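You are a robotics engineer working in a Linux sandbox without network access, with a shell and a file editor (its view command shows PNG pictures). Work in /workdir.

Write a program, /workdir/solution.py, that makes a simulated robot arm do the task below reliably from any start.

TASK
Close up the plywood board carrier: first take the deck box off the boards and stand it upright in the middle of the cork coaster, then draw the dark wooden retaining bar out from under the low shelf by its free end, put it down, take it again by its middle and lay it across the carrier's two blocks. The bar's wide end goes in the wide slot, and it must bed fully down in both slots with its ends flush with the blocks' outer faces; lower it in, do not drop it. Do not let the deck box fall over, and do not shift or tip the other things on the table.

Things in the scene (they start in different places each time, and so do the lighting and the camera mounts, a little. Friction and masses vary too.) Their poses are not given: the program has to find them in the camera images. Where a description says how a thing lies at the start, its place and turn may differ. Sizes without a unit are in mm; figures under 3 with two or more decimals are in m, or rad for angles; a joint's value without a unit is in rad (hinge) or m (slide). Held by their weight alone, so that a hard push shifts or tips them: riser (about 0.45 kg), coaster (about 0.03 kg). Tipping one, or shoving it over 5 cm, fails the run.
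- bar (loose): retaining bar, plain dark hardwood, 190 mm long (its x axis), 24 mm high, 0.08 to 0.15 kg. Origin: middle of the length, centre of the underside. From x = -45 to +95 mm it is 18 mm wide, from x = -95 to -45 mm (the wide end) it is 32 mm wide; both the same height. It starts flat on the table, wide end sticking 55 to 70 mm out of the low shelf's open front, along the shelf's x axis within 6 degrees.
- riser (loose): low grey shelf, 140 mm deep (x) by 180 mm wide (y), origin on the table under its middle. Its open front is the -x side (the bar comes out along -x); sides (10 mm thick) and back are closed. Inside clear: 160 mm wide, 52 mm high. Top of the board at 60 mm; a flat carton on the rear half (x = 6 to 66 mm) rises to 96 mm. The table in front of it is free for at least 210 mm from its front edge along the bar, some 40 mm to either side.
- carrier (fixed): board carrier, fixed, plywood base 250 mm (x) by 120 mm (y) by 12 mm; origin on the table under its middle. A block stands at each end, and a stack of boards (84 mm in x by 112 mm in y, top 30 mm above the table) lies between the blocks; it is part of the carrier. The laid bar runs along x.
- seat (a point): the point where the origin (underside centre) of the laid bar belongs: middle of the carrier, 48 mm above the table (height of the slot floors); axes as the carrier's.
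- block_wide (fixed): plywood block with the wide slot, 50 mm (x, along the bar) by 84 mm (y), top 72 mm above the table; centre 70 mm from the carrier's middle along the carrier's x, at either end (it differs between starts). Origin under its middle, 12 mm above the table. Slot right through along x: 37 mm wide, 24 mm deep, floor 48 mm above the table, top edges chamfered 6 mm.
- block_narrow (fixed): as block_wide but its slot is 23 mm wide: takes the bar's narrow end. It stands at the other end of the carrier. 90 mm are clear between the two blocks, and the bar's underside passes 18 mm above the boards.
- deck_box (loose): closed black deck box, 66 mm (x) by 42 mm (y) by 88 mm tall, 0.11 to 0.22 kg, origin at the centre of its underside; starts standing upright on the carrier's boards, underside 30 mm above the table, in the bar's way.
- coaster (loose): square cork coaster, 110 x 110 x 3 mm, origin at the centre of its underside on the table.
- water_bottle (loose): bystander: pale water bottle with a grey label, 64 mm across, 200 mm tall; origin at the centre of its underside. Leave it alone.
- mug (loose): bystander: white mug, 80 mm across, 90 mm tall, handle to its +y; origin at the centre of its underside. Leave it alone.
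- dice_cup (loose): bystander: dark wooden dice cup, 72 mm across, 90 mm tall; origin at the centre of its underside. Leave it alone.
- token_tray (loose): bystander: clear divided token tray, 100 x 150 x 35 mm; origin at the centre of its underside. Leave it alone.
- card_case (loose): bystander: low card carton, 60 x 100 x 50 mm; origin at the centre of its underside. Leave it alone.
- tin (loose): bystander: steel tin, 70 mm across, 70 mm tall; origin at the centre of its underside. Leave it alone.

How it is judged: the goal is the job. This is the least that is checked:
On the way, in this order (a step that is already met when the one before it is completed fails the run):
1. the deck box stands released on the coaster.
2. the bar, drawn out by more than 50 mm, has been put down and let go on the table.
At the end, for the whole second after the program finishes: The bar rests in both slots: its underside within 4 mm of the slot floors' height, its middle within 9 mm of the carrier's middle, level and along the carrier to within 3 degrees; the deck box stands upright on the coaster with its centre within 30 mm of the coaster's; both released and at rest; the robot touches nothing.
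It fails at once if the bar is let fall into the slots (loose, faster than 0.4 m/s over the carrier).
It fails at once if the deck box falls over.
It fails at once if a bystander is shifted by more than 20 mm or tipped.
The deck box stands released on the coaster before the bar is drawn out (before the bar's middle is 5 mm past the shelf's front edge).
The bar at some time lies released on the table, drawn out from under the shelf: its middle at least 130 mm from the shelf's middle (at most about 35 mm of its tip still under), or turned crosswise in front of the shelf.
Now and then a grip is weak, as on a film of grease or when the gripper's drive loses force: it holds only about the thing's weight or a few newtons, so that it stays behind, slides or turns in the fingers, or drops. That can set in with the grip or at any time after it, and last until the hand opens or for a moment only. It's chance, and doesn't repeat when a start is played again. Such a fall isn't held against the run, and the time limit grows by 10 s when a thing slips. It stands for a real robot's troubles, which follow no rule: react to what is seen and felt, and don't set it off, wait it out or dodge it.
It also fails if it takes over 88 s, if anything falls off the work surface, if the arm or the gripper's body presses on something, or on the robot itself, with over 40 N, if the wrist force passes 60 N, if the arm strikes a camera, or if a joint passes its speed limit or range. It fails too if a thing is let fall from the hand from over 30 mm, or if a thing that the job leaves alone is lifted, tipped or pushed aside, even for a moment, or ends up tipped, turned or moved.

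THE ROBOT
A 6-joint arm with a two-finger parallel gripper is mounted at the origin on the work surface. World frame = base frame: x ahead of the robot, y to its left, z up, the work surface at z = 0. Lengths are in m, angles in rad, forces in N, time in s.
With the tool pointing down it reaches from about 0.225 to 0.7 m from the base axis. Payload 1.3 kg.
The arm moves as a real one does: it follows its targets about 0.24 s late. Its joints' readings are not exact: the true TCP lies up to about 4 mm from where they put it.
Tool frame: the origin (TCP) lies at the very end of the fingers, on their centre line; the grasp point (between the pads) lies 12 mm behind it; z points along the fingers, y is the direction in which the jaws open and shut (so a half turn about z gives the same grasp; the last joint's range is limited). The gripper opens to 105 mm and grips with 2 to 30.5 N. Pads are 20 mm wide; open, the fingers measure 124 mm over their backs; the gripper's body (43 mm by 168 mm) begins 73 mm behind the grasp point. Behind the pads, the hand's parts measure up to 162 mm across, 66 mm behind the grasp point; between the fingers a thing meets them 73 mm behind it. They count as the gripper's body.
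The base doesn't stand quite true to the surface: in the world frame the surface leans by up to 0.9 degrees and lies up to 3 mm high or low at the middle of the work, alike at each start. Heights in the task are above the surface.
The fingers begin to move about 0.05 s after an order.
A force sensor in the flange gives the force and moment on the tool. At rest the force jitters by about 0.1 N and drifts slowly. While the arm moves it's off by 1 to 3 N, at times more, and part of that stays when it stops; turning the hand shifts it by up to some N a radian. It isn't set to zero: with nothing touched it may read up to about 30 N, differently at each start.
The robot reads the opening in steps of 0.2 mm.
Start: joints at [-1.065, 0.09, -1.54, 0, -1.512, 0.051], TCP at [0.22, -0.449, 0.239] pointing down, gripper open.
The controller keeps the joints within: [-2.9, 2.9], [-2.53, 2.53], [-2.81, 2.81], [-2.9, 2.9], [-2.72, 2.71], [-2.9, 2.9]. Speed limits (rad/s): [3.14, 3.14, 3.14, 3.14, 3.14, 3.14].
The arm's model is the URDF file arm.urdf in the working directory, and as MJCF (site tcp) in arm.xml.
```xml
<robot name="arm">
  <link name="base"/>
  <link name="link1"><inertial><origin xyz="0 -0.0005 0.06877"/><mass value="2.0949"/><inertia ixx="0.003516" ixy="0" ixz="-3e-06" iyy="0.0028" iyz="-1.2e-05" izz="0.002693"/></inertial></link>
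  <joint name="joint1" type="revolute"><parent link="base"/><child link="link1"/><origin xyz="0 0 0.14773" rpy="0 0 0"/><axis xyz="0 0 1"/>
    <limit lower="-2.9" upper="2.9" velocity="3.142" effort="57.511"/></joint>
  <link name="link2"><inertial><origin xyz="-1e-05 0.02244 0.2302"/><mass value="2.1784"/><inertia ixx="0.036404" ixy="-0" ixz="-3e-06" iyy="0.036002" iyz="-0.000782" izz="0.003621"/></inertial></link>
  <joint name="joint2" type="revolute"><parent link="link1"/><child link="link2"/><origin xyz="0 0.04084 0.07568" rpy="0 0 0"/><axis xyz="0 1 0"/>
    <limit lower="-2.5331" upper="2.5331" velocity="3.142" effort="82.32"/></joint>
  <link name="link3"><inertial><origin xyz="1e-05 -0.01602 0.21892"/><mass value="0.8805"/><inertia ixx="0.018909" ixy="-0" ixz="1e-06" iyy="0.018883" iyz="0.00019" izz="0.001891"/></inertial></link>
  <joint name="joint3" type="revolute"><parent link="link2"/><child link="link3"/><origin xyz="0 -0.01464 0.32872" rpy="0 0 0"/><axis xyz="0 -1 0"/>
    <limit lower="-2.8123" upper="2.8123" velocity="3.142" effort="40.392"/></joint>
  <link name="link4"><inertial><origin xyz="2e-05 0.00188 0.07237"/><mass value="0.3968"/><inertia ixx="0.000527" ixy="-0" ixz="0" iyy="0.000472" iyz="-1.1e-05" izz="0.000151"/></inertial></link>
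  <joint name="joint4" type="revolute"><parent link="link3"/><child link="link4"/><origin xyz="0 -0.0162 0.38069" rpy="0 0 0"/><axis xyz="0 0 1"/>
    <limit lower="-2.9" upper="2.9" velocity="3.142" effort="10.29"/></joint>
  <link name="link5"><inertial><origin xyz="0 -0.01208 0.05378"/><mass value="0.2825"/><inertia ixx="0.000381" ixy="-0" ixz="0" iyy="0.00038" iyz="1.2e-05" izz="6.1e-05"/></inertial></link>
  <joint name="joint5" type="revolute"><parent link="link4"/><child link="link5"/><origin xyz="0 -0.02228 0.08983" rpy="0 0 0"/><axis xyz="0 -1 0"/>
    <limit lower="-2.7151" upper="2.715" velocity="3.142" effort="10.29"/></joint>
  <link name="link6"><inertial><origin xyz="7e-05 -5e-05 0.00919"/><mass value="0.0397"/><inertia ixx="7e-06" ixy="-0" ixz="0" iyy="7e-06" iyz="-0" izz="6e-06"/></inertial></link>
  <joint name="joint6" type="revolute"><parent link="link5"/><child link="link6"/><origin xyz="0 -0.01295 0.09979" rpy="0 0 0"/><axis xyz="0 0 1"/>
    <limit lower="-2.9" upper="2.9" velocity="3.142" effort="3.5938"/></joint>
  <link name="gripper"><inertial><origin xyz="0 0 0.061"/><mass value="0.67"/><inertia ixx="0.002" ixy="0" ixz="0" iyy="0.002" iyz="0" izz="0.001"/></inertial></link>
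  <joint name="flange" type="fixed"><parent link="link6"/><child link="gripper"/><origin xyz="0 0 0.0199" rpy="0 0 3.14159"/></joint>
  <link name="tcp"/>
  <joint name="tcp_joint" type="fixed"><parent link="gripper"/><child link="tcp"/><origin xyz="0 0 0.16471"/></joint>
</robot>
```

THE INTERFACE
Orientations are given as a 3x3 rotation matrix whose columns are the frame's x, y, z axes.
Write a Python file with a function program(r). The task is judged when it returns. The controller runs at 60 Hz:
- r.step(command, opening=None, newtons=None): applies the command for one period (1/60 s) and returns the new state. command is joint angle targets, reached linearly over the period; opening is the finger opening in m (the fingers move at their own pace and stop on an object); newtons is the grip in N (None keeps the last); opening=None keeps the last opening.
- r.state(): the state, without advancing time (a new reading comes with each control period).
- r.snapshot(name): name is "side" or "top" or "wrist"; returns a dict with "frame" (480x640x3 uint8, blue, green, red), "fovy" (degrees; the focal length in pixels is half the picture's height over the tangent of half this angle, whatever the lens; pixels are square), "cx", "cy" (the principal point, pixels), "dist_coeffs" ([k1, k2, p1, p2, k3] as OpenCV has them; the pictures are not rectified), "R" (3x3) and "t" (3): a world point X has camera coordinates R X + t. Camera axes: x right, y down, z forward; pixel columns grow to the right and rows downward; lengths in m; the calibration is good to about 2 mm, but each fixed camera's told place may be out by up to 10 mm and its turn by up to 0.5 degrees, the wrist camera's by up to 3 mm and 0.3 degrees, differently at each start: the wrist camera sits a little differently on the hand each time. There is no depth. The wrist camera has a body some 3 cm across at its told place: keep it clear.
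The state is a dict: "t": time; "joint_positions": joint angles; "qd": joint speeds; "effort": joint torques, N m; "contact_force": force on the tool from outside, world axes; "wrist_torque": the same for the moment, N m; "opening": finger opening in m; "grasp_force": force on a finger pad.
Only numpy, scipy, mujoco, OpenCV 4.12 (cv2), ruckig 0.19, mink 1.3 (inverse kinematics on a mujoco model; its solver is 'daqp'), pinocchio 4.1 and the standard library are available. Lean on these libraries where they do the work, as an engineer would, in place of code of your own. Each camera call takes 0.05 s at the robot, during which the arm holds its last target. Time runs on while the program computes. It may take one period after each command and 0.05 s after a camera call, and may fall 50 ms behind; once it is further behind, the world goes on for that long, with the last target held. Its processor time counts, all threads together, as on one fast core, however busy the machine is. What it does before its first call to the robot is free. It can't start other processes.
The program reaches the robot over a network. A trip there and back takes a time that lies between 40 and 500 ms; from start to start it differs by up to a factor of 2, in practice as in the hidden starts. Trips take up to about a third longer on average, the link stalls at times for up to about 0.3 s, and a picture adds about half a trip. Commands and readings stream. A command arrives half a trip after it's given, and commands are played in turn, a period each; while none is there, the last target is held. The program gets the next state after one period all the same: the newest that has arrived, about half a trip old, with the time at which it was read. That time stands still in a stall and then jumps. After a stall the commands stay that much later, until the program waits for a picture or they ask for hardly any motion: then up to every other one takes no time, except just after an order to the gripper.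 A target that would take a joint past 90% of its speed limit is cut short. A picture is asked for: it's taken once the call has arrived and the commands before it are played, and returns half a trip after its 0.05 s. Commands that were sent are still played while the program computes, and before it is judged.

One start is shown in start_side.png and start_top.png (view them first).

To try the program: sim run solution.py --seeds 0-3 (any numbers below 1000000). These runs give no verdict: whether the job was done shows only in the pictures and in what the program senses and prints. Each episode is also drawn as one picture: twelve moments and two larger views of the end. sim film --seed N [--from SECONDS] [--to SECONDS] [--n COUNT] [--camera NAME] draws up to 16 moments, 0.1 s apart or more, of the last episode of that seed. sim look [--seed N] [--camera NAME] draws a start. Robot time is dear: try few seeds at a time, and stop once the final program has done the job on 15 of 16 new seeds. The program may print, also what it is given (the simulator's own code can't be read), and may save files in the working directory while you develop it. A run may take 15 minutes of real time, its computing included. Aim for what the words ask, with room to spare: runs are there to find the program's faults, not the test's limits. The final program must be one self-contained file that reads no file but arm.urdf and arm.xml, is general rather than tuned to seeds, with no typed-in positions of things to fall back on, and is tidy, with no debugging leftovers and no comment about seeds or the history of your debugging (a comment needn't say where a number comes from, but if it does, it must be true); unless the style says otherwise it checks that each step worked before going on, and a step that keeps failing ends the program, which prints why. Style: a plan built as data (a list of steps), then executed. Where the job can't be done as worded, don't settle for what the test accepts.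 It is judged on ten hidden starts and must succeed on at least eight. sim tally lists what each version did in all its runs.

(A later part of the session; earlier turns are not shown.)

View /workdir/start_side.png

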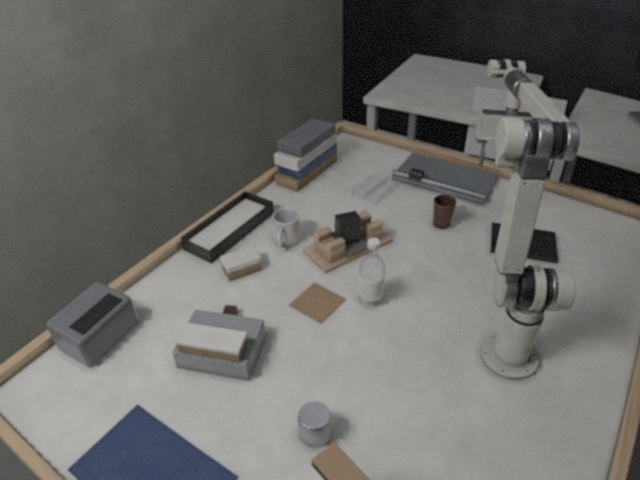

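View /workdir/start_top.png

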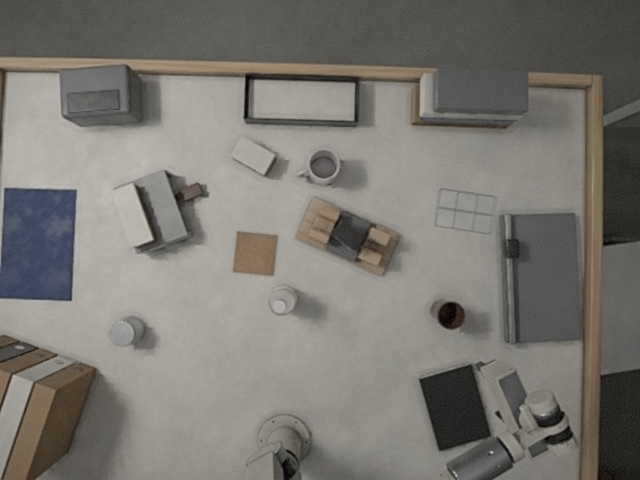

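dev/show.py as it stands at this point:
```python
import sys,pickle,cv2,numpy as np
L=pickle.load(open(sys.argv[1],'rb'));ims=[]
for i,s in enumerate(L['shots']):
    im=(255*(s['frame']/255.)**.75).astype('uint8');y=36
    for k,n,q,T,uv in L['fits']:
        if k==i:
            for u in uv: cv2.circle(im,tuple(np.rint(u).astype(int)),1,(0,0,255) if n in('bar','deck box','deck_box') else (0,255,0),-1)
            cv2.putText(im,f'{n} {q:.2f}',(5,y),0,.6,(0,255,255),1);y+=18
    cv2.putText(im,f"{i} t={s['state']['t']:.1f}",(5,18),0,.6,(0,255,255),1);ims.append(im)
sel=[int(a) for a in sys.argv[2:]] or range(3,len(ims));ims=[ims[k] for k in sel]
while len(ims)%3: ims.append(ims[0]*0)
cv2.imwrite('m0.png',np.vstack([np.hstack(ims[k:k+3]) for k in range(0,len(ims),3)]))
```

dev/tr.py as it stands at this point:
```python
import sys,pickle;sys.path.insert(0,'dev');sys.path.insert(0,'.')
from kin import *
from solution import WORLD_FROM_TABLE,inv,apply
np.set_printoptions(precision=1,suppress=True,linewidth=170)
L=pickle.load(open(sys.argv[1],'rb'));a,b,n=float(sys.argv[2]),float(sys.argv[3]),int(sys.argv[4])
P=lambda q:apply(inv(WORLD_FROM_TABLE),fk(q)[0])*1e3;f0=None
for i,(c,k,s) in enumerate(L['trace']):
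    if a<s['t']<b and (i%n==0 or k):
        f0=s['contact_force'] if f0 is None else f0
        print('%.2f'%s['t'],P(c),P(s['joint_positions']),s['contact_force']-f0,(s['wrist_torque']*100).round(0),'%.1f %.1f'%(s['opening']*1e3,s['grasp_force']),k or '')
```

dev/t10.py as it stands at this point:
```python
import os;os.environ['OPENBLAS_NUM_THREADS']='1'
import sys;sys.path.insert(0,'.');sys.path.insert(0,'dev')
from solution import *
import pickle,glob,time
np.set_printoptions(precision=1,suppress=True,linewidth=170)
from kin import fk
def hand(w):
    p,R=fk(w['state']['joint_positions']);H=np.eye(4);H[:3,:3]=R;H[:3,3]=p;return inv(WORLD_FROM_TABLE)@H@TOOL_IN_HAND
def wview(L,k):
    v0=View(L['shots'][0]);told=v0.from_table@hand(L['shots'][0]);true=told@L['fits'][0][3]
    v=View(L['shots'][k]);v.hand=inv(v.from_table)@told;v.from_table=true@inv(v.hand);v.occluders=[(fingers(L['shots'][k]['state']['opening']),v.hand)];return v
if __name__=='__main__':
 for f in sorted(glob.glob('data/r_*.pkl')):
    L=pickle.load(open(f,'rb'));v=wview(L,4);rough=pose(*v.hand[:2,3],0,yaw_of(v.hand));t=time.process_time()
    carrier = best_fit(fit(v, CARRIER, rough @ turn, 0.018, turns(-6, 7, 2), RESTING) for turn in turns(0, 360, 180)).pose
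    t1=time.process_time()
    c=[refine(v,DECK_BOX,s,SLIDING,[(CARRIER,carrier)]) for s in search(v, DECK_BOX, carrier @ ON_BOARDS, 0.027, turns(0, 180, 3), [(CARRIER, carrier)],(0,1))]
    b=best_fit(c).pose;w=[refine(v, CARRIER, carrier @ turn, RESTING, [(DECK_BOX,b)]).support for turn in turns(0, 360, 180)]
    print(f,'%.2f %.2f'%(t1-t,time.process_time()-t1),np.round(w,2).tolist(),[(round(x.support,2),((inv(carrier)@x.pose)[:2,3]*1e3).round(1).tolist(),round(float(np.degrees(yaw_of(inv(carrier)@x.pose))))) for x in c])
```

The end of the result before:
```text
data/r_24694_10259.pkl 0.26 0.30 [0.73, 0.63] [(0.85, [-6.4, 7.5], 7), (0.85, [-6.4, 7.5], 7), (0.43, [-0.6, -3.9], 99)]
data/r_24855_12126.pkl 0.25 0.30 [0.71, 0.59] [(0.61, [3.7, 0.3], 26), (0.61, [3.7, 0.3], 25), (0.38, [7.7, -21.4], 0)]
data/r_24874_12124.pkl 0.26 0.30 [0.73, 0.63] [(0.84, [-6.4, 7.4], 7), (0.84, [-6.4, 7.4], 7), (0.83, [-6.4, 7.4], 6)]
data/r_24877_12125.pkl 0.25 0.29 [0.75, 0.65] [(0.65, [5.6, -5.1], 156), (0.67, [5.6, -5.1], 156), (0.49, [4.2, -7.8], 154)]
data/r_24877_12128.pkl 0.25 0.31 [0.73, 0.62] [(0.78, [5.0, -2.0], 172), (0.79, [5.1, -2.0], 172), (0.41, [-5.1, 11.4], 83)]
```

```bash
cd /workdir; cat > dev/go.sh <<'E'
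cd /workdir; cat solution.py dev/tail.py > dev/rec.py; sim run dev/rec.py --seeds $1 > data/out_$1.txt; python - data/out_$1.txt <<'P'
import sys,re
for l in open(sys.argv[1]):
    if l.strip().endswith(': done') or 'drawn, pic' in l or 'printed:' in l: continue
    m=re.match(r'\s+fit (.*?) (\d\.\d\d)',l)
    if m: print(f'[{m[1]} {m[2]}]',end=' '); continue
    print(l.strip())
P
E
bash dev/go.sh 1,40-44
```

```text
seed 1: ran (44.04 s, 3.11 s of it while the program computed)
peaks (forces smoothed over 0.04 s; joint_speed as a share of its limit): {'wrist_N': 5.58, 'joint_speed': 0.71}
[gripper 0.59] carrier 0.89 0.60,-0.23; coaster 0.96 0.44,0.29; shelf 0.54 0.64,0.33; bar 0.91 0.67,0.23; dice_cup 0.87 0.38,-0.42; mug 0.88 0.74,-0.05; bottle 0.69 0.40,0.09; tin 0.52 0.35,0.41; card_case 0.61 0.74,0.13; tray 0.53 0.66,-0.47
[coaster 0.94] [deck box 0.64] [carrier 0.70] [deck box 0.87] [deck_box 0.73] in hand moved 6.2 [ -2.2   0.6 -55.4] yaw 0.1 tilt 0.5
press True z 53.2 goal 51.1 [-0.3 -0.5  3.4]
[deck box 0.82] [shelf 0.68] [bar 0.55] draw cost 1.24 clear 22.3 cpu 0.19 [ -64.8  -82.2    0.   -25.9  -61.6 -146.7    0.   -35.2]
draw cost 1.33 clear 24.7 cpu 0.28 [ -51.9  -52.8    0.   -20.4  -59.7 -147.3    0.   -33.4]
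press True z 7.4 goal 3.9 [-0.1 -0.2  4.2]
[bar 0.73] [bar 0.72] in hand moved 5.2 [-8.3  0.3 -9.5] yaw -180.0 tilt 1.5
[bar 0.55] in hand moved 1.0 [-8.3  0.3 -8.8] yaw -179.9 tilt 1.6
[carrier 0.71] press False z 55.6 goal 55.6 [-0.  -0.2  0.1]
[carrier 0.68] [bar 0.54] the bar lies [0.5 0.1 0.6] mm from its seat, tilted 0.8 degrees
WEAK []
log data/r_24967_16808.pkl
seed 40: ran (57.3 s, 3.88 s of it while the program computed)
peaks (forces smoothed over 0.04 s; joint_speed as a share of its limit): {'wrist_N': 6.31, 'joint_speed': 0.56}
[gripper 0.51] carrier 0.91 0.54,-0.14; coaster 0.96 0.41,0.21; shelf 0.56 0.57,0.39; bar 0.95 0.57,0.29; dice_cup 0.75 0.36,-0.40; mug 0.89 0.71,-0.08; bottle 0.74 0.39,0.06; tin 0.74 0.30,0.35; card_case 0.71 0.71,0.09; tray 0.87 0.61,-0.43
[coaster 0.97] [deck box 0.75] [carrier 0.71] [deck box 0.74] [deck_box 0.82] in hand moved 14.6 [ -0.6   0.5 -64.1] yaw 0.0 tilt 0.7
12.1 s  try grip: the deck_box has moved 15 mm in the fingers
press False z 92.3 goal 92.3 [ 0.  -0.2 -0.4]
[deck box 0.84] [deck box 0.80] [deck_box 0.75] in hand moved 3.3 [ -1.2   0.1 -52.9] yaw -180.0 tilt 0.1
press True z 52.3 goal 50.9 [-0.5 -0.5  3.4]
[deck box 0.83] [shelf 0.76] [bar 0.70] draw cost 0.16 clear 29.4 cpu 0.27 [  26.3  -80.5    0.     0.1   35.2 -152.8    0.    -0. ]
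32.1 s  draw bar: it slipped out of the fingers
[shelf 0.85] [bar 0.74] draw cost 0.16 clear 34.7 cpu 0.26 [  12.5  -97.1    0.    -0.1   25.3 -149.7    0.    -0.2]
press True z 8.2 goal 4.7 [-1.2 -0.7  5.3]
[bar 0.78] [bar 0.85] in hand moved 2.2 [-9.2  0.1 -8.9] yaw -179.9 tilt 0.1
[bar 0.68] in hand moved 4.1 [ -8.4   0.1 -10.2] yaw -179.9 tilt 1.7
[carrier 0.70] press False z 56.4 goal 56.4 [-0.1  0.1 -0.5]
[carrier 0.75] [bar 0.63] the bar lies [ 0.  -0.5  0.8] mm from its seat, tilted 0.2 degrees
WEAK [[11.1, 12.2, 3.6], [31.4, 32.1, 0.3]]
log data/r_24989_16805.pkl
seed 41: ran (43.74 s, 2.83 s of it while the program computed)
peaks (forces smoothed over 0.04 s; joint_speed as a share of its limit): {'wrist_N': 4.98, 'joint_speed': 0.66}
[gripper 0.59] carrier 0.82 0.57,-0.27; coaster 0.93 0.30,0.35; shelf 0.62 0.49,0.41; bar 0.99 0.54,0.33; dice_cup 0.54 0.47,-0.39; mug 0.89 0.76,-0.08; bottle 0.82 0.38,0.05; tin 0.74 0.33,0.49; card_case 0.74 0.75,0.17; tray 0.62 0.72,-0.52
[coaster 0.94] [deck box 0.89] [carrier 0.71] [deck box 0.93] [deck_box 0.85] in hand moved 2.8 [ -0.8   0.1 -51.9] yaw -180.0 tilt 0.5
press True z 52.3 goal 50.6 [-0.5 -1.4  3.8]
[deck box 0.80] [shelf 0.53] [bar 0.75] draw cost 0.16 clear 27.6 cpu 0.24 [  31.5  -59.     0.    -0.2   71.7 -140.8    0.    -0. ]
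press True z 7.5 goal 3.0 [-1.2 -0.4  3.5]
[bar 0.86] [bar 0.81] in hand moved 3.3 [-8.6  0.1 -8.7] yaw -180.0 tilt 0.8
[bar 0.70] in hand moved 4.2 [-7.7  0.2 -9.4] yaw -179.9 tilt 2.9
[carrier 0.70] press False z 55.6 goal 55.6 [-0.3 -0.2  0.1]
[carrier 0.73] [bar 0.67] the bar lies [ 1.4 -0.2 -0.5] mm from its seat, tilted 0.0 degrees
WEAK []
log data/r_24968_16803.pkl
seed 42: ran (44.46 s, 2.86 s of it while the program computed)
peaks (forces smoothed over 0.04 s; joint_speed as a share of its limit): {'wrist_N': 3.58, 'joint_speed': 0.77}
[gripper 0.52] carrier 0.85 0.53,-0.19; coaster 0.96 0.47,0.23; shelf 0.53 0.50,0.45; bar 0.88 0.53,0.35; dice_cup 0.78 0.42,-0.46; mug 0.95 0.74,-0.08; bottle 0.70 0.43,0.04; tin 0.68 0.29,0.32; card_case 0.82 0.78,0.13; tray 0.69 0.64,-0.43
[coaster 0.90] [deck box 0.89] [carrier 0.65] [deck box 0.85] [deck_box 0.76] in hand moved 3.6 [ -1.2   0.1 -52.5] yaw 0.0 tilt 0.8
press True z 52.4 goal 50.8 [-1.5 -0.7  3.7]
[deck box 0.61] [shelf 0.48] [bar 0.61] draw cost 0.20 clear 21.0 cpu 0.27 [  42.8  -14.9    0.    -0.1   92.2 -118.7    0.     0.7]
press True z 7.4 goal 3.8 [-0.5 -0.7  3.3]
[bar 0.70] [bar 0.76] in hand moved 5.2 [-9.2  0.  -9.5] yaw -179.9 tilt 1.5
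[bar 0.49] in hand moved 0.2 [-9.2 -0.1 -9.4] yaw -179.9 tilt 1.6
[carrier 0.73] press True z 56.0 goal 54.8 [-1.   0.5  3.6]
[carrier 0.73] [bar 0.59] the bar lies [ 0.5  0.4 -1.5] mm from its seat, tilted 1.5 degrees
WEAK []
log data/r_24969_16804.pkl
seed 43: ran (43.02 s, 2.7 s of it while the program computed)
peaks (forces smoothed over 0.04 s; joint_speed as a share of its limit): {'wrist_N': 6.7, 'joint_speed': 0.74}
[gripper 0.55] carrier 0.90 0.57,-0.18; coaster 0.97 0.43,0.09; shelf 0.59 0.60,0.36; bar 0.95 0.63,0.27; dice_cup 0.87 0.46,-0.41; mug 0.91 0.73,-0.03; bottle 0.74 0.55,0.08; tin 0.68 0.33,0.38; card_case 0.64 0.77,0.17; tray 0.70 0.69,-0.45
[coaster 0.97] [deck box 0.83] [carrier 0.68] [deck box 0.87] [deck_box 0.86] in hand moved 4.2 [ -1.1   0.1 -53.2] yaw 179.9 tilt 0.7
press True z 52.3 goal 49.4 [-1.1 -0.2  4.9]
[deck box 0.95] [shelf 0.60] [bar 0.71] draw cost 0.49 clear 19.5 cpu 0.46 [  32.9  -67.5    0.    15.3   47.  -125.7    0.    25.5]
press True z 5.5 goal 1.9 [-0.9 -0.6  3.9]
[bar 0.77] [bar 0.82] in hand moved 3.2 [-9.6 -0.1 -8.1] yaw -180.0 tilt 1.3
[bar 0.53] in hand moved 1.3 [-9.4 -0.2 -7.5] yaw 180.0 tilt 1.7
[carrier 0.63] press True z 54.0 goal 52.3 [-1.2  0.6  3.1]
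[carrier 0.71] [bar 0.71] the bar lies [1.  1.  0.6] mm from its seat, tilted 0.5 degrees
WEAK []
log data/r_24996_19163.pkl
seed 44: ran (42.66 s, 2.58 s of it while the program computed)
peaks (forces smoothed over 0.04 s; joint_speed as a share of its limit): {'wrist_N': 5.16, 'joint_speed': 0.6}
[gripper 0.54] carrier 0.90 0.53,-0.12; coaster 0.95 0.35,0.31; shelf 0.58 0.55,0.38; bar 0.88 0.56,0.27; dice_cup 0.69 0.42,-0.46; mug 0.95 0.75,-0.03; bottle 0.59 0.42,0.07; tin 0.50 0.31,0.43; card_case 0.75 0.76,0.14; tray 0.86 0.59,-0.42
[coaster 0.96] [deck box 0.79] [carrier 0.72] [deck box 0.75] [deck_box 0.86] in hand moved 3.8 [ -1.2   0.2 -53.1] yaw 0.0 tilt 0.3
press True z 51.8 goal 49.6 [-1.2 -1.1  4. ]
[deck box 0.78] [shelf 0.70] [bar 0.75] draw cost 0.15 clear 36.5 cpu 0.23 [  12.2  -74.8    0.     0.2   35.1 -146.5    0.     0.1]
press True z 7.1 goal 3.2 [-1.1 -0.1  3.4]
[bar 0.83] [bar 0.82] in hand moved 2.5 [-9.1 -0.1 -9. ] yaw -179.9 tilt 0.2
[bar 0.68] in hand moved 1.7 [-8.7 -0.2 -9.4] yaw -179.9 tilt 0.6
[carrier 0.75] press True z 55.1 goal 53.3 [-1.1  0.6  3.2]
[carrier 0.80] [bar 0.73] the bar lies [-0.2 -0.9  1. ] mm from its seat, tilted 0.6 degrees
WEAK []
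log data/r_24996_19236.pkl
6 run
```

```bash
cd /workdir; cat > dev/ends.py <<'E'
import sys,glob,cv2,numpy as np,os
ims=[]
for s in sys.argv[1:]:
    f=max(glob.glob(f'pics/film_*_{s}.png'),key=os.path.getmtime);im=cv2.imread(f)
    e=im[675:];k=np.hstack([e[:,180:420],e[60:400,630:1130][np.clip(np.arange(450)-50,0,339)]]);cv2.putText(k,s,(5,25),0,.9,(0,255,255),2);ims.append(k)
while len(ims)%2: ims.append(ims[0]*0)
cv2.imwrite('m1.png',np.vstack([np.hstack(ims[k:k+2]) for k in range(0,len(ims),2)]))
E
python dev/ends.py 1 40 41 42 43 44; python dev/show.py data/r_24969_16804.pkl; python dev/tr.py data/r_24989_16805.pkl 10.7 13 5;python dev/tr.py data/r_24989_16805.pkl 31 32.5 4
```

View /workdir/m1.png

View /workdir/m0.png

```text
10.76 [ 548.4 -138.3   80.9] [ 548.5 -138.4   81.3] [0. 0. 0.] [  9. -10.   8.] 64.2 0.0 
10.84 [ 548.4 -138.3   80.9] [ 548.5 -138.4   81.1] [-0.1 -0.2  0.1] [  8. -10.   8.] 48.6 0.0 
10.93 [ 548.4 -138.3   80.9] [ 548.6 -138.4   81.1] [-0.  -0.1 -0.1] [  9. -10.   7.] 41.9 20.0 
11.01 [ 548.4 -138.3   80.9] [ 548.6 -138.4   81.1] [-0.  -0.2  0.4] [  9. -11.   7.] 41.9 20.0 
11.09 [ 548.4 -138.3   82.4] [ 548.6 -138.4   81.1] [ 0.3 -0.5  0.5] [  3. -18.   8.] 41.9 6.5 
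11.18 [ 548.4 -138.3   87. ] [ 548.6 -138.4   81.1] [ 0.3 -0.4 -0.1] [  4. -18.   8.] 41.9 3.7 
11.26 [ 548.4 -138.3   91.5] [ 548.6 -138.4   81.1] [ 0.2 -0.3  0. ] [  3. -19.   8.] 41.9 3.6 
11.34 [ 548.4 -138.3   92.9] [ 547.5 -138.2   81.1] [0.6 0.1 0.4] [  3. -23.   8.] 41.9 3.6 
11.43 [ 548.4 -138.3   92.9] [ 545.8 -137.9   81.3] [ 0.4  0.1 -0.4] [  4. -17.   8.] 41.9 3.6 
11.51 [ 548.4 -138.3   92.9] [ 545.5 -137.8   83.6] [ 0.   0.3 -0.9] [ 9. -5.  7.] 41.9 3.6 
11.59 [ 548.4 -138.3   92.9] [ 546.3 -138.    86.7] [-0.2  0.  -1. ] [ 7. -6.  9.] 41.9 3.6 
11.68 [ 548.4 -138.3   92.9] [ 547.1 -138.2   89.2] [-0.3 -0.1 -0.9] [ 7. -7.  8.] 41.9 3.6 
11.76 [ 548.4 -138.3   92.9] [ 547.6 -138.3   90.8] [-0.8 -0.2 -1.1] [ 8. -7.  8.] 41.9 3.6 
11.84 [ 548.4 -138.3   92.9] [ 547.9 -138.4   91.7] [-0.4 -0.3 -1.2] [ 8. -5.  8.] 41.9 3.6 
12.12 [ 548.4 -138.3   92.9] [ 548.3 -138.5   92.6] [-0.6 -0.1 -1.1] [ 8. -5.  8.] 41.9 3.6 {'newtons': 8.0}
12.20 [ 548.4 -138.3   92.4] [ 548.3 -138.5   92.7] [-0.5 -0.2 -1.5] [  6. -10.   8.] 41.9 8.0 
12.27 [ 548.4 -138.3   92.3] [ 548.3 -138.5   92.7] [-0.4 -0.2 -1.5] [  6. -11.   8.] 41.9 8.0 {'opening': 0.068}
12.28 [ 548.4 -138.3   92.3] [ 548.3 -138.5   92.7] [-0.3 -0.1 -1.7] [  6. -10.   9.] 41.9 8.0 
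12.37 [ 548.4 -138.3   92.3] [ 548.3 -138.5   92.7] [-0.5 -0.3 -1. ] [ 6. -8.  9.] 42.2 0.1 
12.45 [ 548.4 -138.3   92.3] [ 548.4 -138.5   92.8] [-0.1 -0.4 -1.1] [  5. -11.   8.] 54.3 0.0 
12.53 [ 548.4 -138.3   92.3] [ 548.4 -138.5   92.8] [-0.3 -0.  -0.5] [  6. -10.   9.] 65.5 0.0 
12.62 [ 548.4 -138.3   92.7] [ 548.4 -138.5   92.9] [-0.1 -0.  -0.9] [  6. -11.   8.] 67.5 0.0 
12.70 [ 548.4 -138.3   97.3] [ 548.4 -138.5   92.8] [-0.  -0.1 -0.9] [  6. -10.   9.] 68.0 0.0 
12.78 [ 548.4 -138.3  109.9] [ 548.4 -138.5   92.9] [-0.6 -0.2 -0.7] [  6. -11.   7.] 68.0 0.0 
12.87 [ 548.4 -138.3  127.3] [ 548.2 -138.5   94. ] [ 0.3  0.1 -1. ] [  5. -10.   8.] 68.0 0.0 
12.95 [ 548.4 -138.3  144.4] [ 547.8 -138.5   99.4] [-0.4 -0.1 -1.5] [  6. -10.   8.] 68.0 0.0 
31.05 [581.  289.6   7.6] [581.1 289.7   8. ] [0. 0. 0.] [ 8. -3.  5.] 44.9 0.0 
31.12 [581.  289.6   7.6] [581.1 289.6   7.9] [-0.  -0.3  1.1] [ 8. -1. 12.] 31.7 28.9 
31.18 [581.  289.6   7.6] [581.1 289.7   7.9] [ 0.1 -0.  -0.1] [ 7. -5.  5.] 31.7 28.0 
31.25 [581.  289.6   7.7] [581.1 289.7   7.9] [0.3 0.  0.3] [ 7. -4.  5.] 31.7 28.0 
31.32 [581.  289.6   8.4] [581.2 289.7   7.9] [ 0.2 -0.2  0.6] [ 8. -6.  1.] 32.0 21.0 
31.38 [581.  289.6  10.1] [581.2 289.7   7.9] [0.6 0.1 0.3] [ 9. -8.  5.] 32.0 2.6 
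31.44 [581.  289.6  10.6] [581.2 289.7   7.9] [0.4 0.2 0.3] [ 9. -8.  5.] 32.0 1.9 
31.52 [581.1 289.4  10.6] [581.2 289.7   7.9] [ 0.5 -0.2  0. ] [ 9. -7.  5.] 32.0 1.9 
31.58 [581.8 287.3  10.6] [581.1 289.6   7.9] [ 0.3 -0.1  0.3] [ 9. -9.  4.] 32.0 1.9 
31.65 [583.7 281.5  10.6] [580.8 289.4   7.9] [ 0.7 -0.2  0.4] [10. -8.  4.] 32.0 1.9 
31.71 [586.3 273.6  10.6] [580.6 289.1   7.9] [ 0.7  0.4 -0. ] [11. -6.  3.] 32.0 1.9 
31.78 [589.  265.3  10.6] [581.1 287.5   7.8] [0.1 0.7 0.5] [11.  0.  5.] 32.0 1.9 
31.85 [591.6 257.1  10.6] [581.9 284.1   7.2] [ 0.1  0.7 -0.4] [10. -1.  5.] 32.0 1.9 
31.92 [594.3 248.8  10.6] [583.3 278.8   7.2] [ 0.2 -0.  -0.2] [10. -2.  5.] 32.0 1.9 
31.98 [597.  240.6  10.6] [585.  273.3   7.8] [ 0.7  0.4 -0.5] [ 9. -2.  5.] 32.0 1.9 
32.05 [599.7 232.4  10.6] [588.1 265.3   8.8] [ 1.   0.2 -0.8] [ 8. -3.  5.] 32.0 1.9 
32.12 [602.4 224.1  10.6] [591.  257.8   9.5] [ 1.   0.4 -0.3] [ 7. -2.  4.] 32.0 1.9 
32.17 [603.7 220.1  10.6] [593.1 252.    9.9] [0.6 0.9 0.1] [ 5. -3.  4.] 17.1 0.0 {'opening': 0.054}
32.18 [603.7 220.1  10.6] [593.8 250.   10. ] [0.6 0.4 0.1] [ 5. -4.  5.] 12.2 0.0 
32.25 [603.7 220.1  10.6] [596.6 242.   10.3] [ 0.5  0.9 -0.5] [ 5. -4.  4.] 3.0 0.0 
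32.31 [603.7 220.1  10.6] [598.8 235.3  10.4] [ 0.3  0.  -0.7] [ 3. -6.  5.] 7.4 0.0 
32.38 [603.7 220.1  10.6] [601.  228.8  10.6] [ 0.3  0.2 -0.3] [ 3. -6.  5.] 21.8 0.0 
32.45 [603.7 220.1  10.6] [602.1 225.2  10.6] [ 0.7  0.2 -0.5] [ 4. -4.  4.] 36.5 0.0
```

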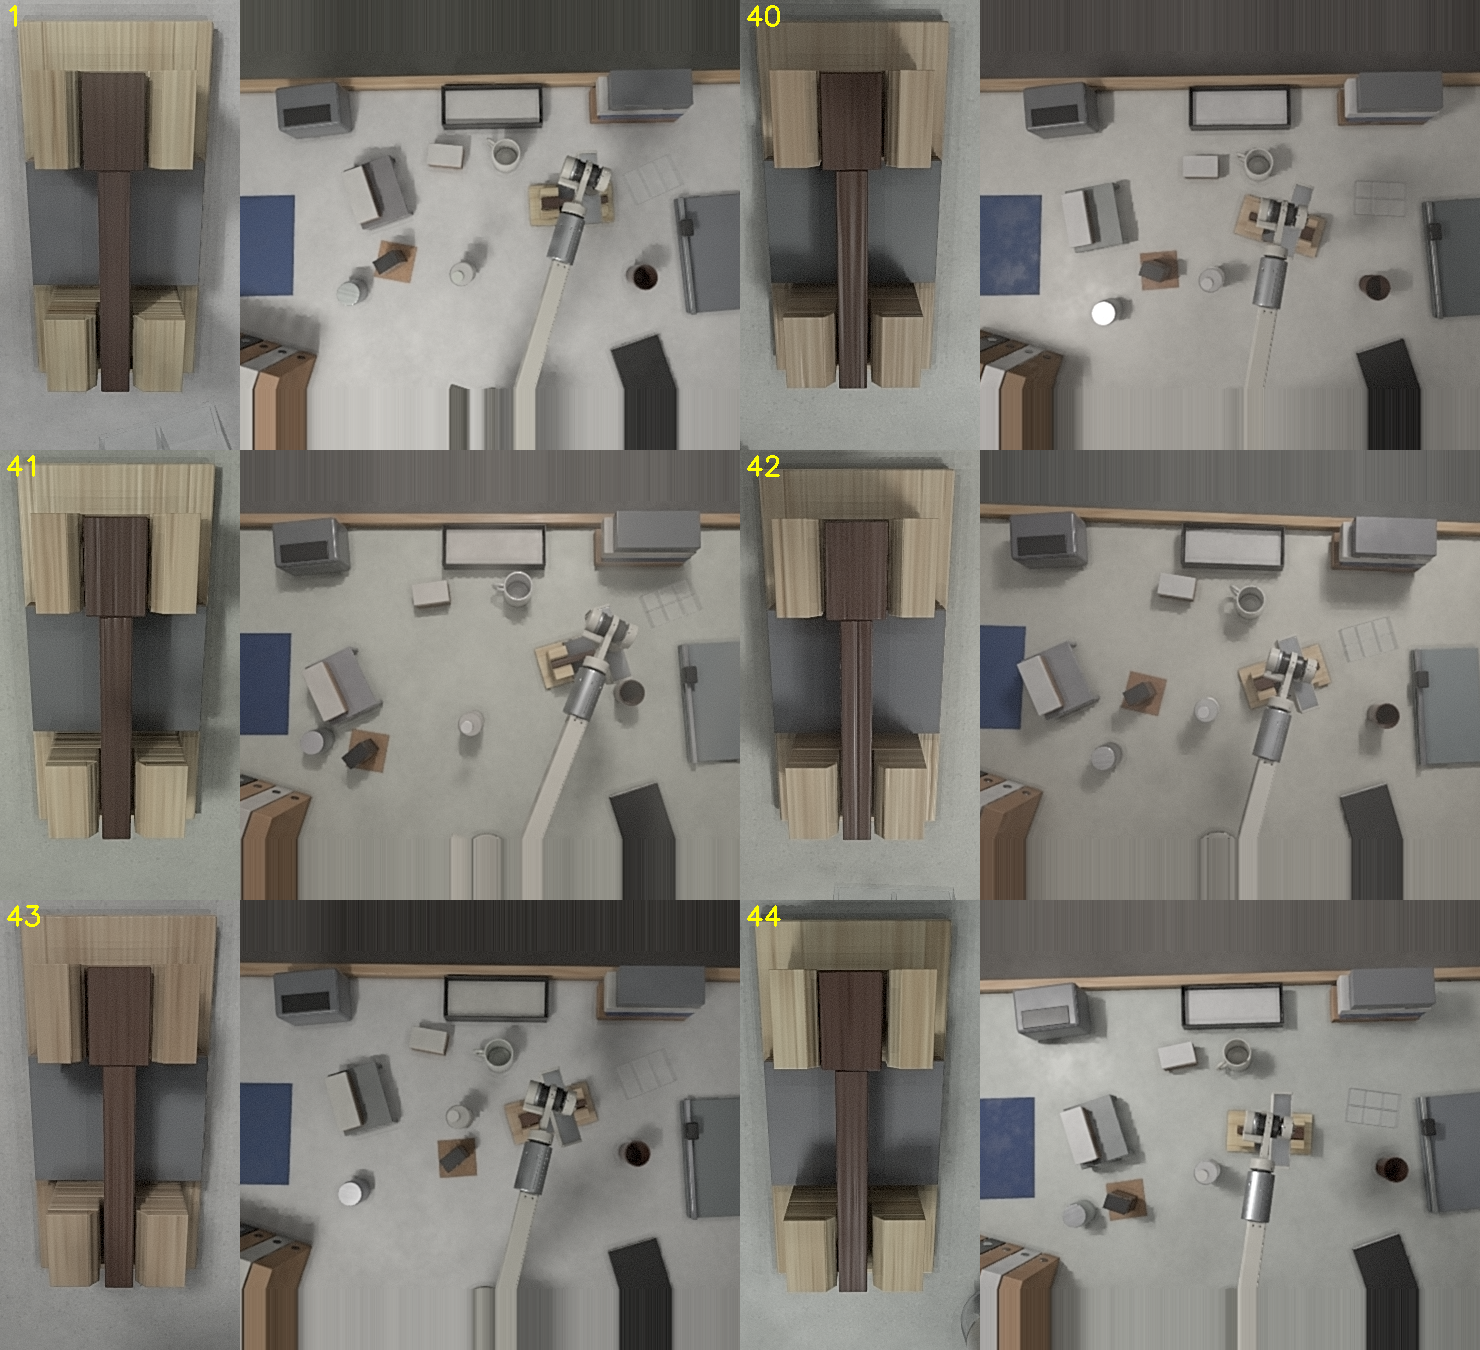

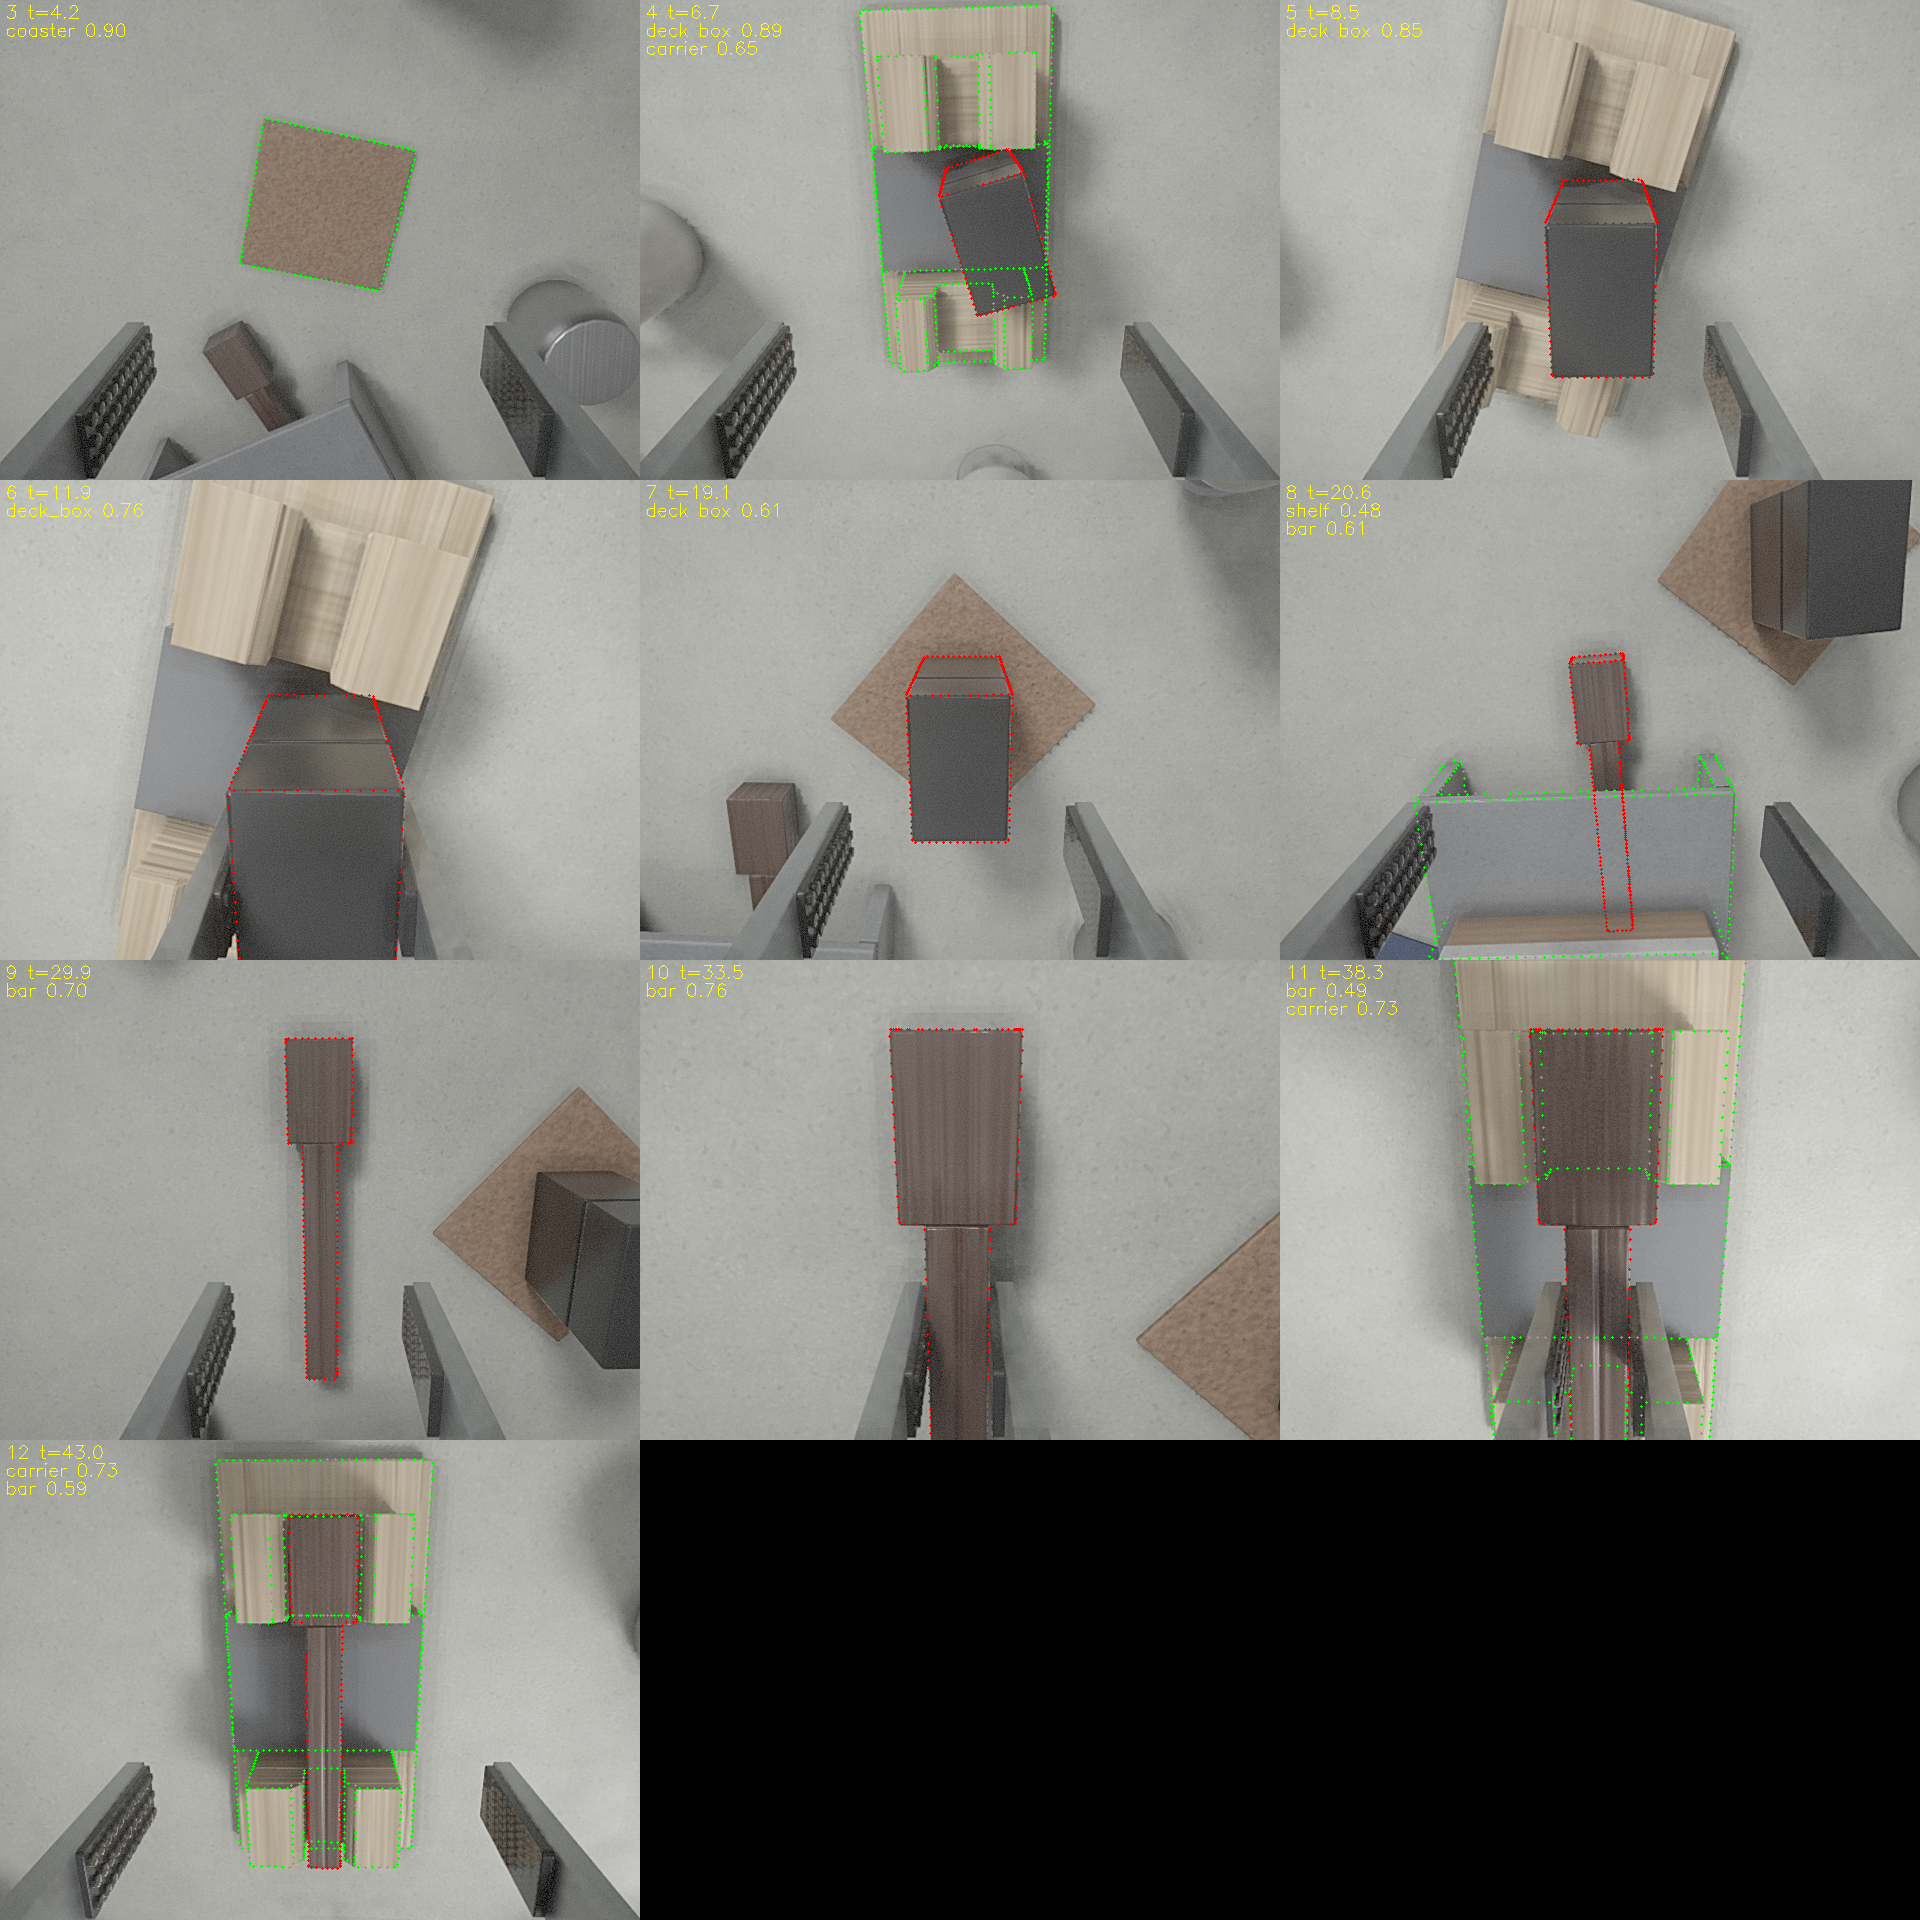

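```bash
cd /workdir; cat > dev/t11.py <<'E'
import sys;sys.path.insert(0,'dev')
from t10 import *
Ls=[pickle.load(open(f,'rb')) for f in sorted(glob.glob('data/r_*.pkl'))]
sh=[(wview(L,k),T) for L in Ls for k,n,q,T,_ in L['fits'] if n=='shelf']
def mk(w=80,x0=6,h=96,fx=-70,wall=80,ch=1.): return Shape([(-70, 70, -90, 90, 52, 60), (fx, 70, -90, -wall, 0, 52), (fx, 70, wall, 90, 0, 52),(60, 70, -80, 80, 0, 52), (x0, 66, -w, w, 60, h)], 5,channels=(ch,1))
for kw in [{},dict(w=75),dict(w=70),dict(w=85),dict(w=78),dict(ch=1.5),dict(w=75,ch=1.5)]:
    S=mk(**kw);r=[fit(v,S,T,.015,turns(-5,6,1),RESTING) for v,T in sh];print(kw,np.round([f.support for f in r],2).tolist(),np.round([np.degrees(yaw_of(inv(T)@f.pose)) for f,(v,T) in zip(r,sh)],1))
bs=[(wview(L,k),T,[n2 for k2,n2,*_ in L['fits'] if k2==k]) for L in Ls for k,n,q,T,_ in L['fits'] if n=='bar']
bs=[(v,T) for v,T,n in bs if abs((inv(v.hand)@T)[2,3])<.02]
for ch in [(.2,1.2),(.5,1),(1,1),(1,.5)]:
    BAR.channels=np.float32(ch);r=[refine(v,BAR,v.hand@pose(-.01,0,-.007,np.pi),PINCHED) for v,T in bs]
    print(ch);print(np.array([[f.support*100,*((inv(v.hand)@f.pose)[[0,2],3]*1e3),np.degrees((inv(v.hand)@f.pose)[2,0])] for f,(v,T) in zip(r,bs)]).T)
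E
python dev/t11.py
```

```text
{} [0.77, 0.73, 0.78, 0.62, 0.68, 0.53, 0.53, 0.76, 0.85, 0.67, 0.69] [-0.  -0.   0.   0.   0.   0.   0.5 -0.  -0.  -0.  -0.1]
{'w': 75} [0.82, 0.77, 0.8, 0.63, 0.71, 0.55, 0.59, 0.8, 0.85, 0.71, 0.72] [-0.  -0.  -0.   0.1  0.  -0.   0.5 -0.  -0.  -0.  -0. ]
{'w': 70} [0.77, 0.72, 0.78, 0.61, 0.67, 0.52, 0.56, 0.76, 0.85, 0.66, 0.74] [-0.  -0.  -0.   0.  -0.  -0.   0.5 -0.  -0.  -0.   0.1]
{'w': 85} [0.76, 0.71, 0.77, 0.61, 0.64, 0.5, 0.54, 0.73, 0.85, 0.64, 0.68] [-0.  -0.  -0.   0.1  0.  -0.   0.5 -0.  -0.  -0.  -0.1]
{'w': 78} [0.77, 0.73, 0.78, 0.61, 0.7, 0.52, 0.52, 0.76, 0.85, 0.68, 0.7] [-0.  -0.   0.   0.  -0.  -0.   0.5 -0.  -0.  -0.  -0.1]
{'ch': 1.5} [0.82, 0.79, 0.83, 0.68, 0.74, 0.61, 0.64, 0.81, 0.91, 0.74, 0.74] [-0.  -0.   0.   0.   0.   0.   0.5 -0.  -0.  -0.1 -0.1]
{'w': 75, 'ch': 1.5} [0.87, 0.83, 0.85, 0.71, 0.76, 0.63, 0.73, 0.86, 0.91, 0.77, 0.76] [-0.  -0.  -0.   0.1 -0.  -0.   0.5 -0.  -0.  -0.  -0. ]
(0.2, 1.2)
[[ 75.6  88.2  72.9  89.4  72.4  85.7  47.4  71.6  54.5  80.9  70.1  76.   47.5  85.3  67.3  82.4  53.1  81.9  67.1]
 [ -9.2  -9.8  -9.4  -9.7  -9.1  -9.1  -9.8  -8.3  -8.3  -8.6  -7.7  -9.2  -9.8  -9.2  -8.5  -9.6  -9.6  -9.1  -8.8]
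 [-10.7  -8.2  -8.4  -9.   -9.7 -13.5 -11.3  -9.5  -8.6  -8.7  -9.3  -9.5  -8.   -8.9 -10.   -8.1  -6.9  -9.   -9. ]
 [  0.7   0.8   0.2  -0.3  -1.5  -0.5   1.3  -1.5  -1.5  -0.8  -2.8  -1.5  -0.1  -0.1  -1.7  -1.3  -1.1   0.2  -0.3]]
(0.5, 1)
[[ 87.4  90.8  83.7  92.3  79.2  91.   62.7  87.4  69.1  83.5  77.   83.6  69.4  89.2  76.2  87.8  74.7  86.1  83. ]
 [ -9.2  -9.6  -9.4  -9.7  -9.7  -9.1  -9.9  -8.3  -8.8  -8.5  -8.5  -9.2  -9.9  -9.1  -8.4  -9.6  -9.5  -9.   -8.8]
 [-10.4  -7.9  -8.1  -8.6  -8.6 -13.  -11.   -9.   -7.9  -8.6  -8.4  -9.2  -7.7  -8.6  -9.8  -7.8  -7.   -8.7  -8.8]
 [  0.7   0.6   0.3  -0.3  -0.2  -0.6   1.5  -1.5  -0.2  -1.   -1.   -1.5   0.1  -0.2  -1.6  -1.3  -1.3   0.1  -0.2]]
(1, 1)
[[ 94.5  94.4  91.5  96.5  88.9  96.   77.4  93.5  82.5  88.7  87.1  88.7  84.1  93.5  82.6  91.8  85.8  87.9  85.7]
 [ -9.2  -9.7  -9.5  -9.7  -9.7  -9.1  -9.8  -8.7  -8.8  -8.4  -8.5  -9.2  -9.9  -9.   -8.4  -9.6  -9.3  -9.   -8.8]
 [-10.3  -7.8  -7.9  -8.5  -8.3 -12.9 -11.   -8.   -7.8  -8.7  -8.4  -9.2  -7.6  -8.5  -9.7  -7.6  -7.5  -8.5  -8.8]
 [  0.8   0.7   0.4  -0.3  -0.1  -0.6   1.3  -0.7  -0.2  -1.1  -1.   -1.5   0.1  -0.3  -1.6  -1.2  -1.6   0.1  -0.2]]
(1, 0.5)
[[ 93.6  93.1  91.2  93.3  88.1  95.6  77.   93.3  81.1  86.1  84.2  85.9  84.1  92.9  82.4  89.   79.9  87.4  85.4]
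 [ -9.2  -9.6  -9.5  -9.7  -9.7  -9.1  -9.   -8.7  -8.9  -8.4  -8.5  -9.2  -9.9  -9.   -8.4  -9.6  -9.3  -9.   -8.8]
 [-10.3  -7.7  -7.9  -8.4  -8.3 -12.9 -12.8  -7.9  -7.8  -8.8  -8.4  -9.   -7.6  -8.5  -9.7  -7.4  -7.9  -8.4  -8.7]
 [  0.8   0.7   0.4  -0.3  -0.1  -0.6  -0.7  -0.7  -0.2  -1.1  -0.9  -1.5   0.2  -0.3  -1.6  -1.1  -1.7   0.1  -0.2]]
```

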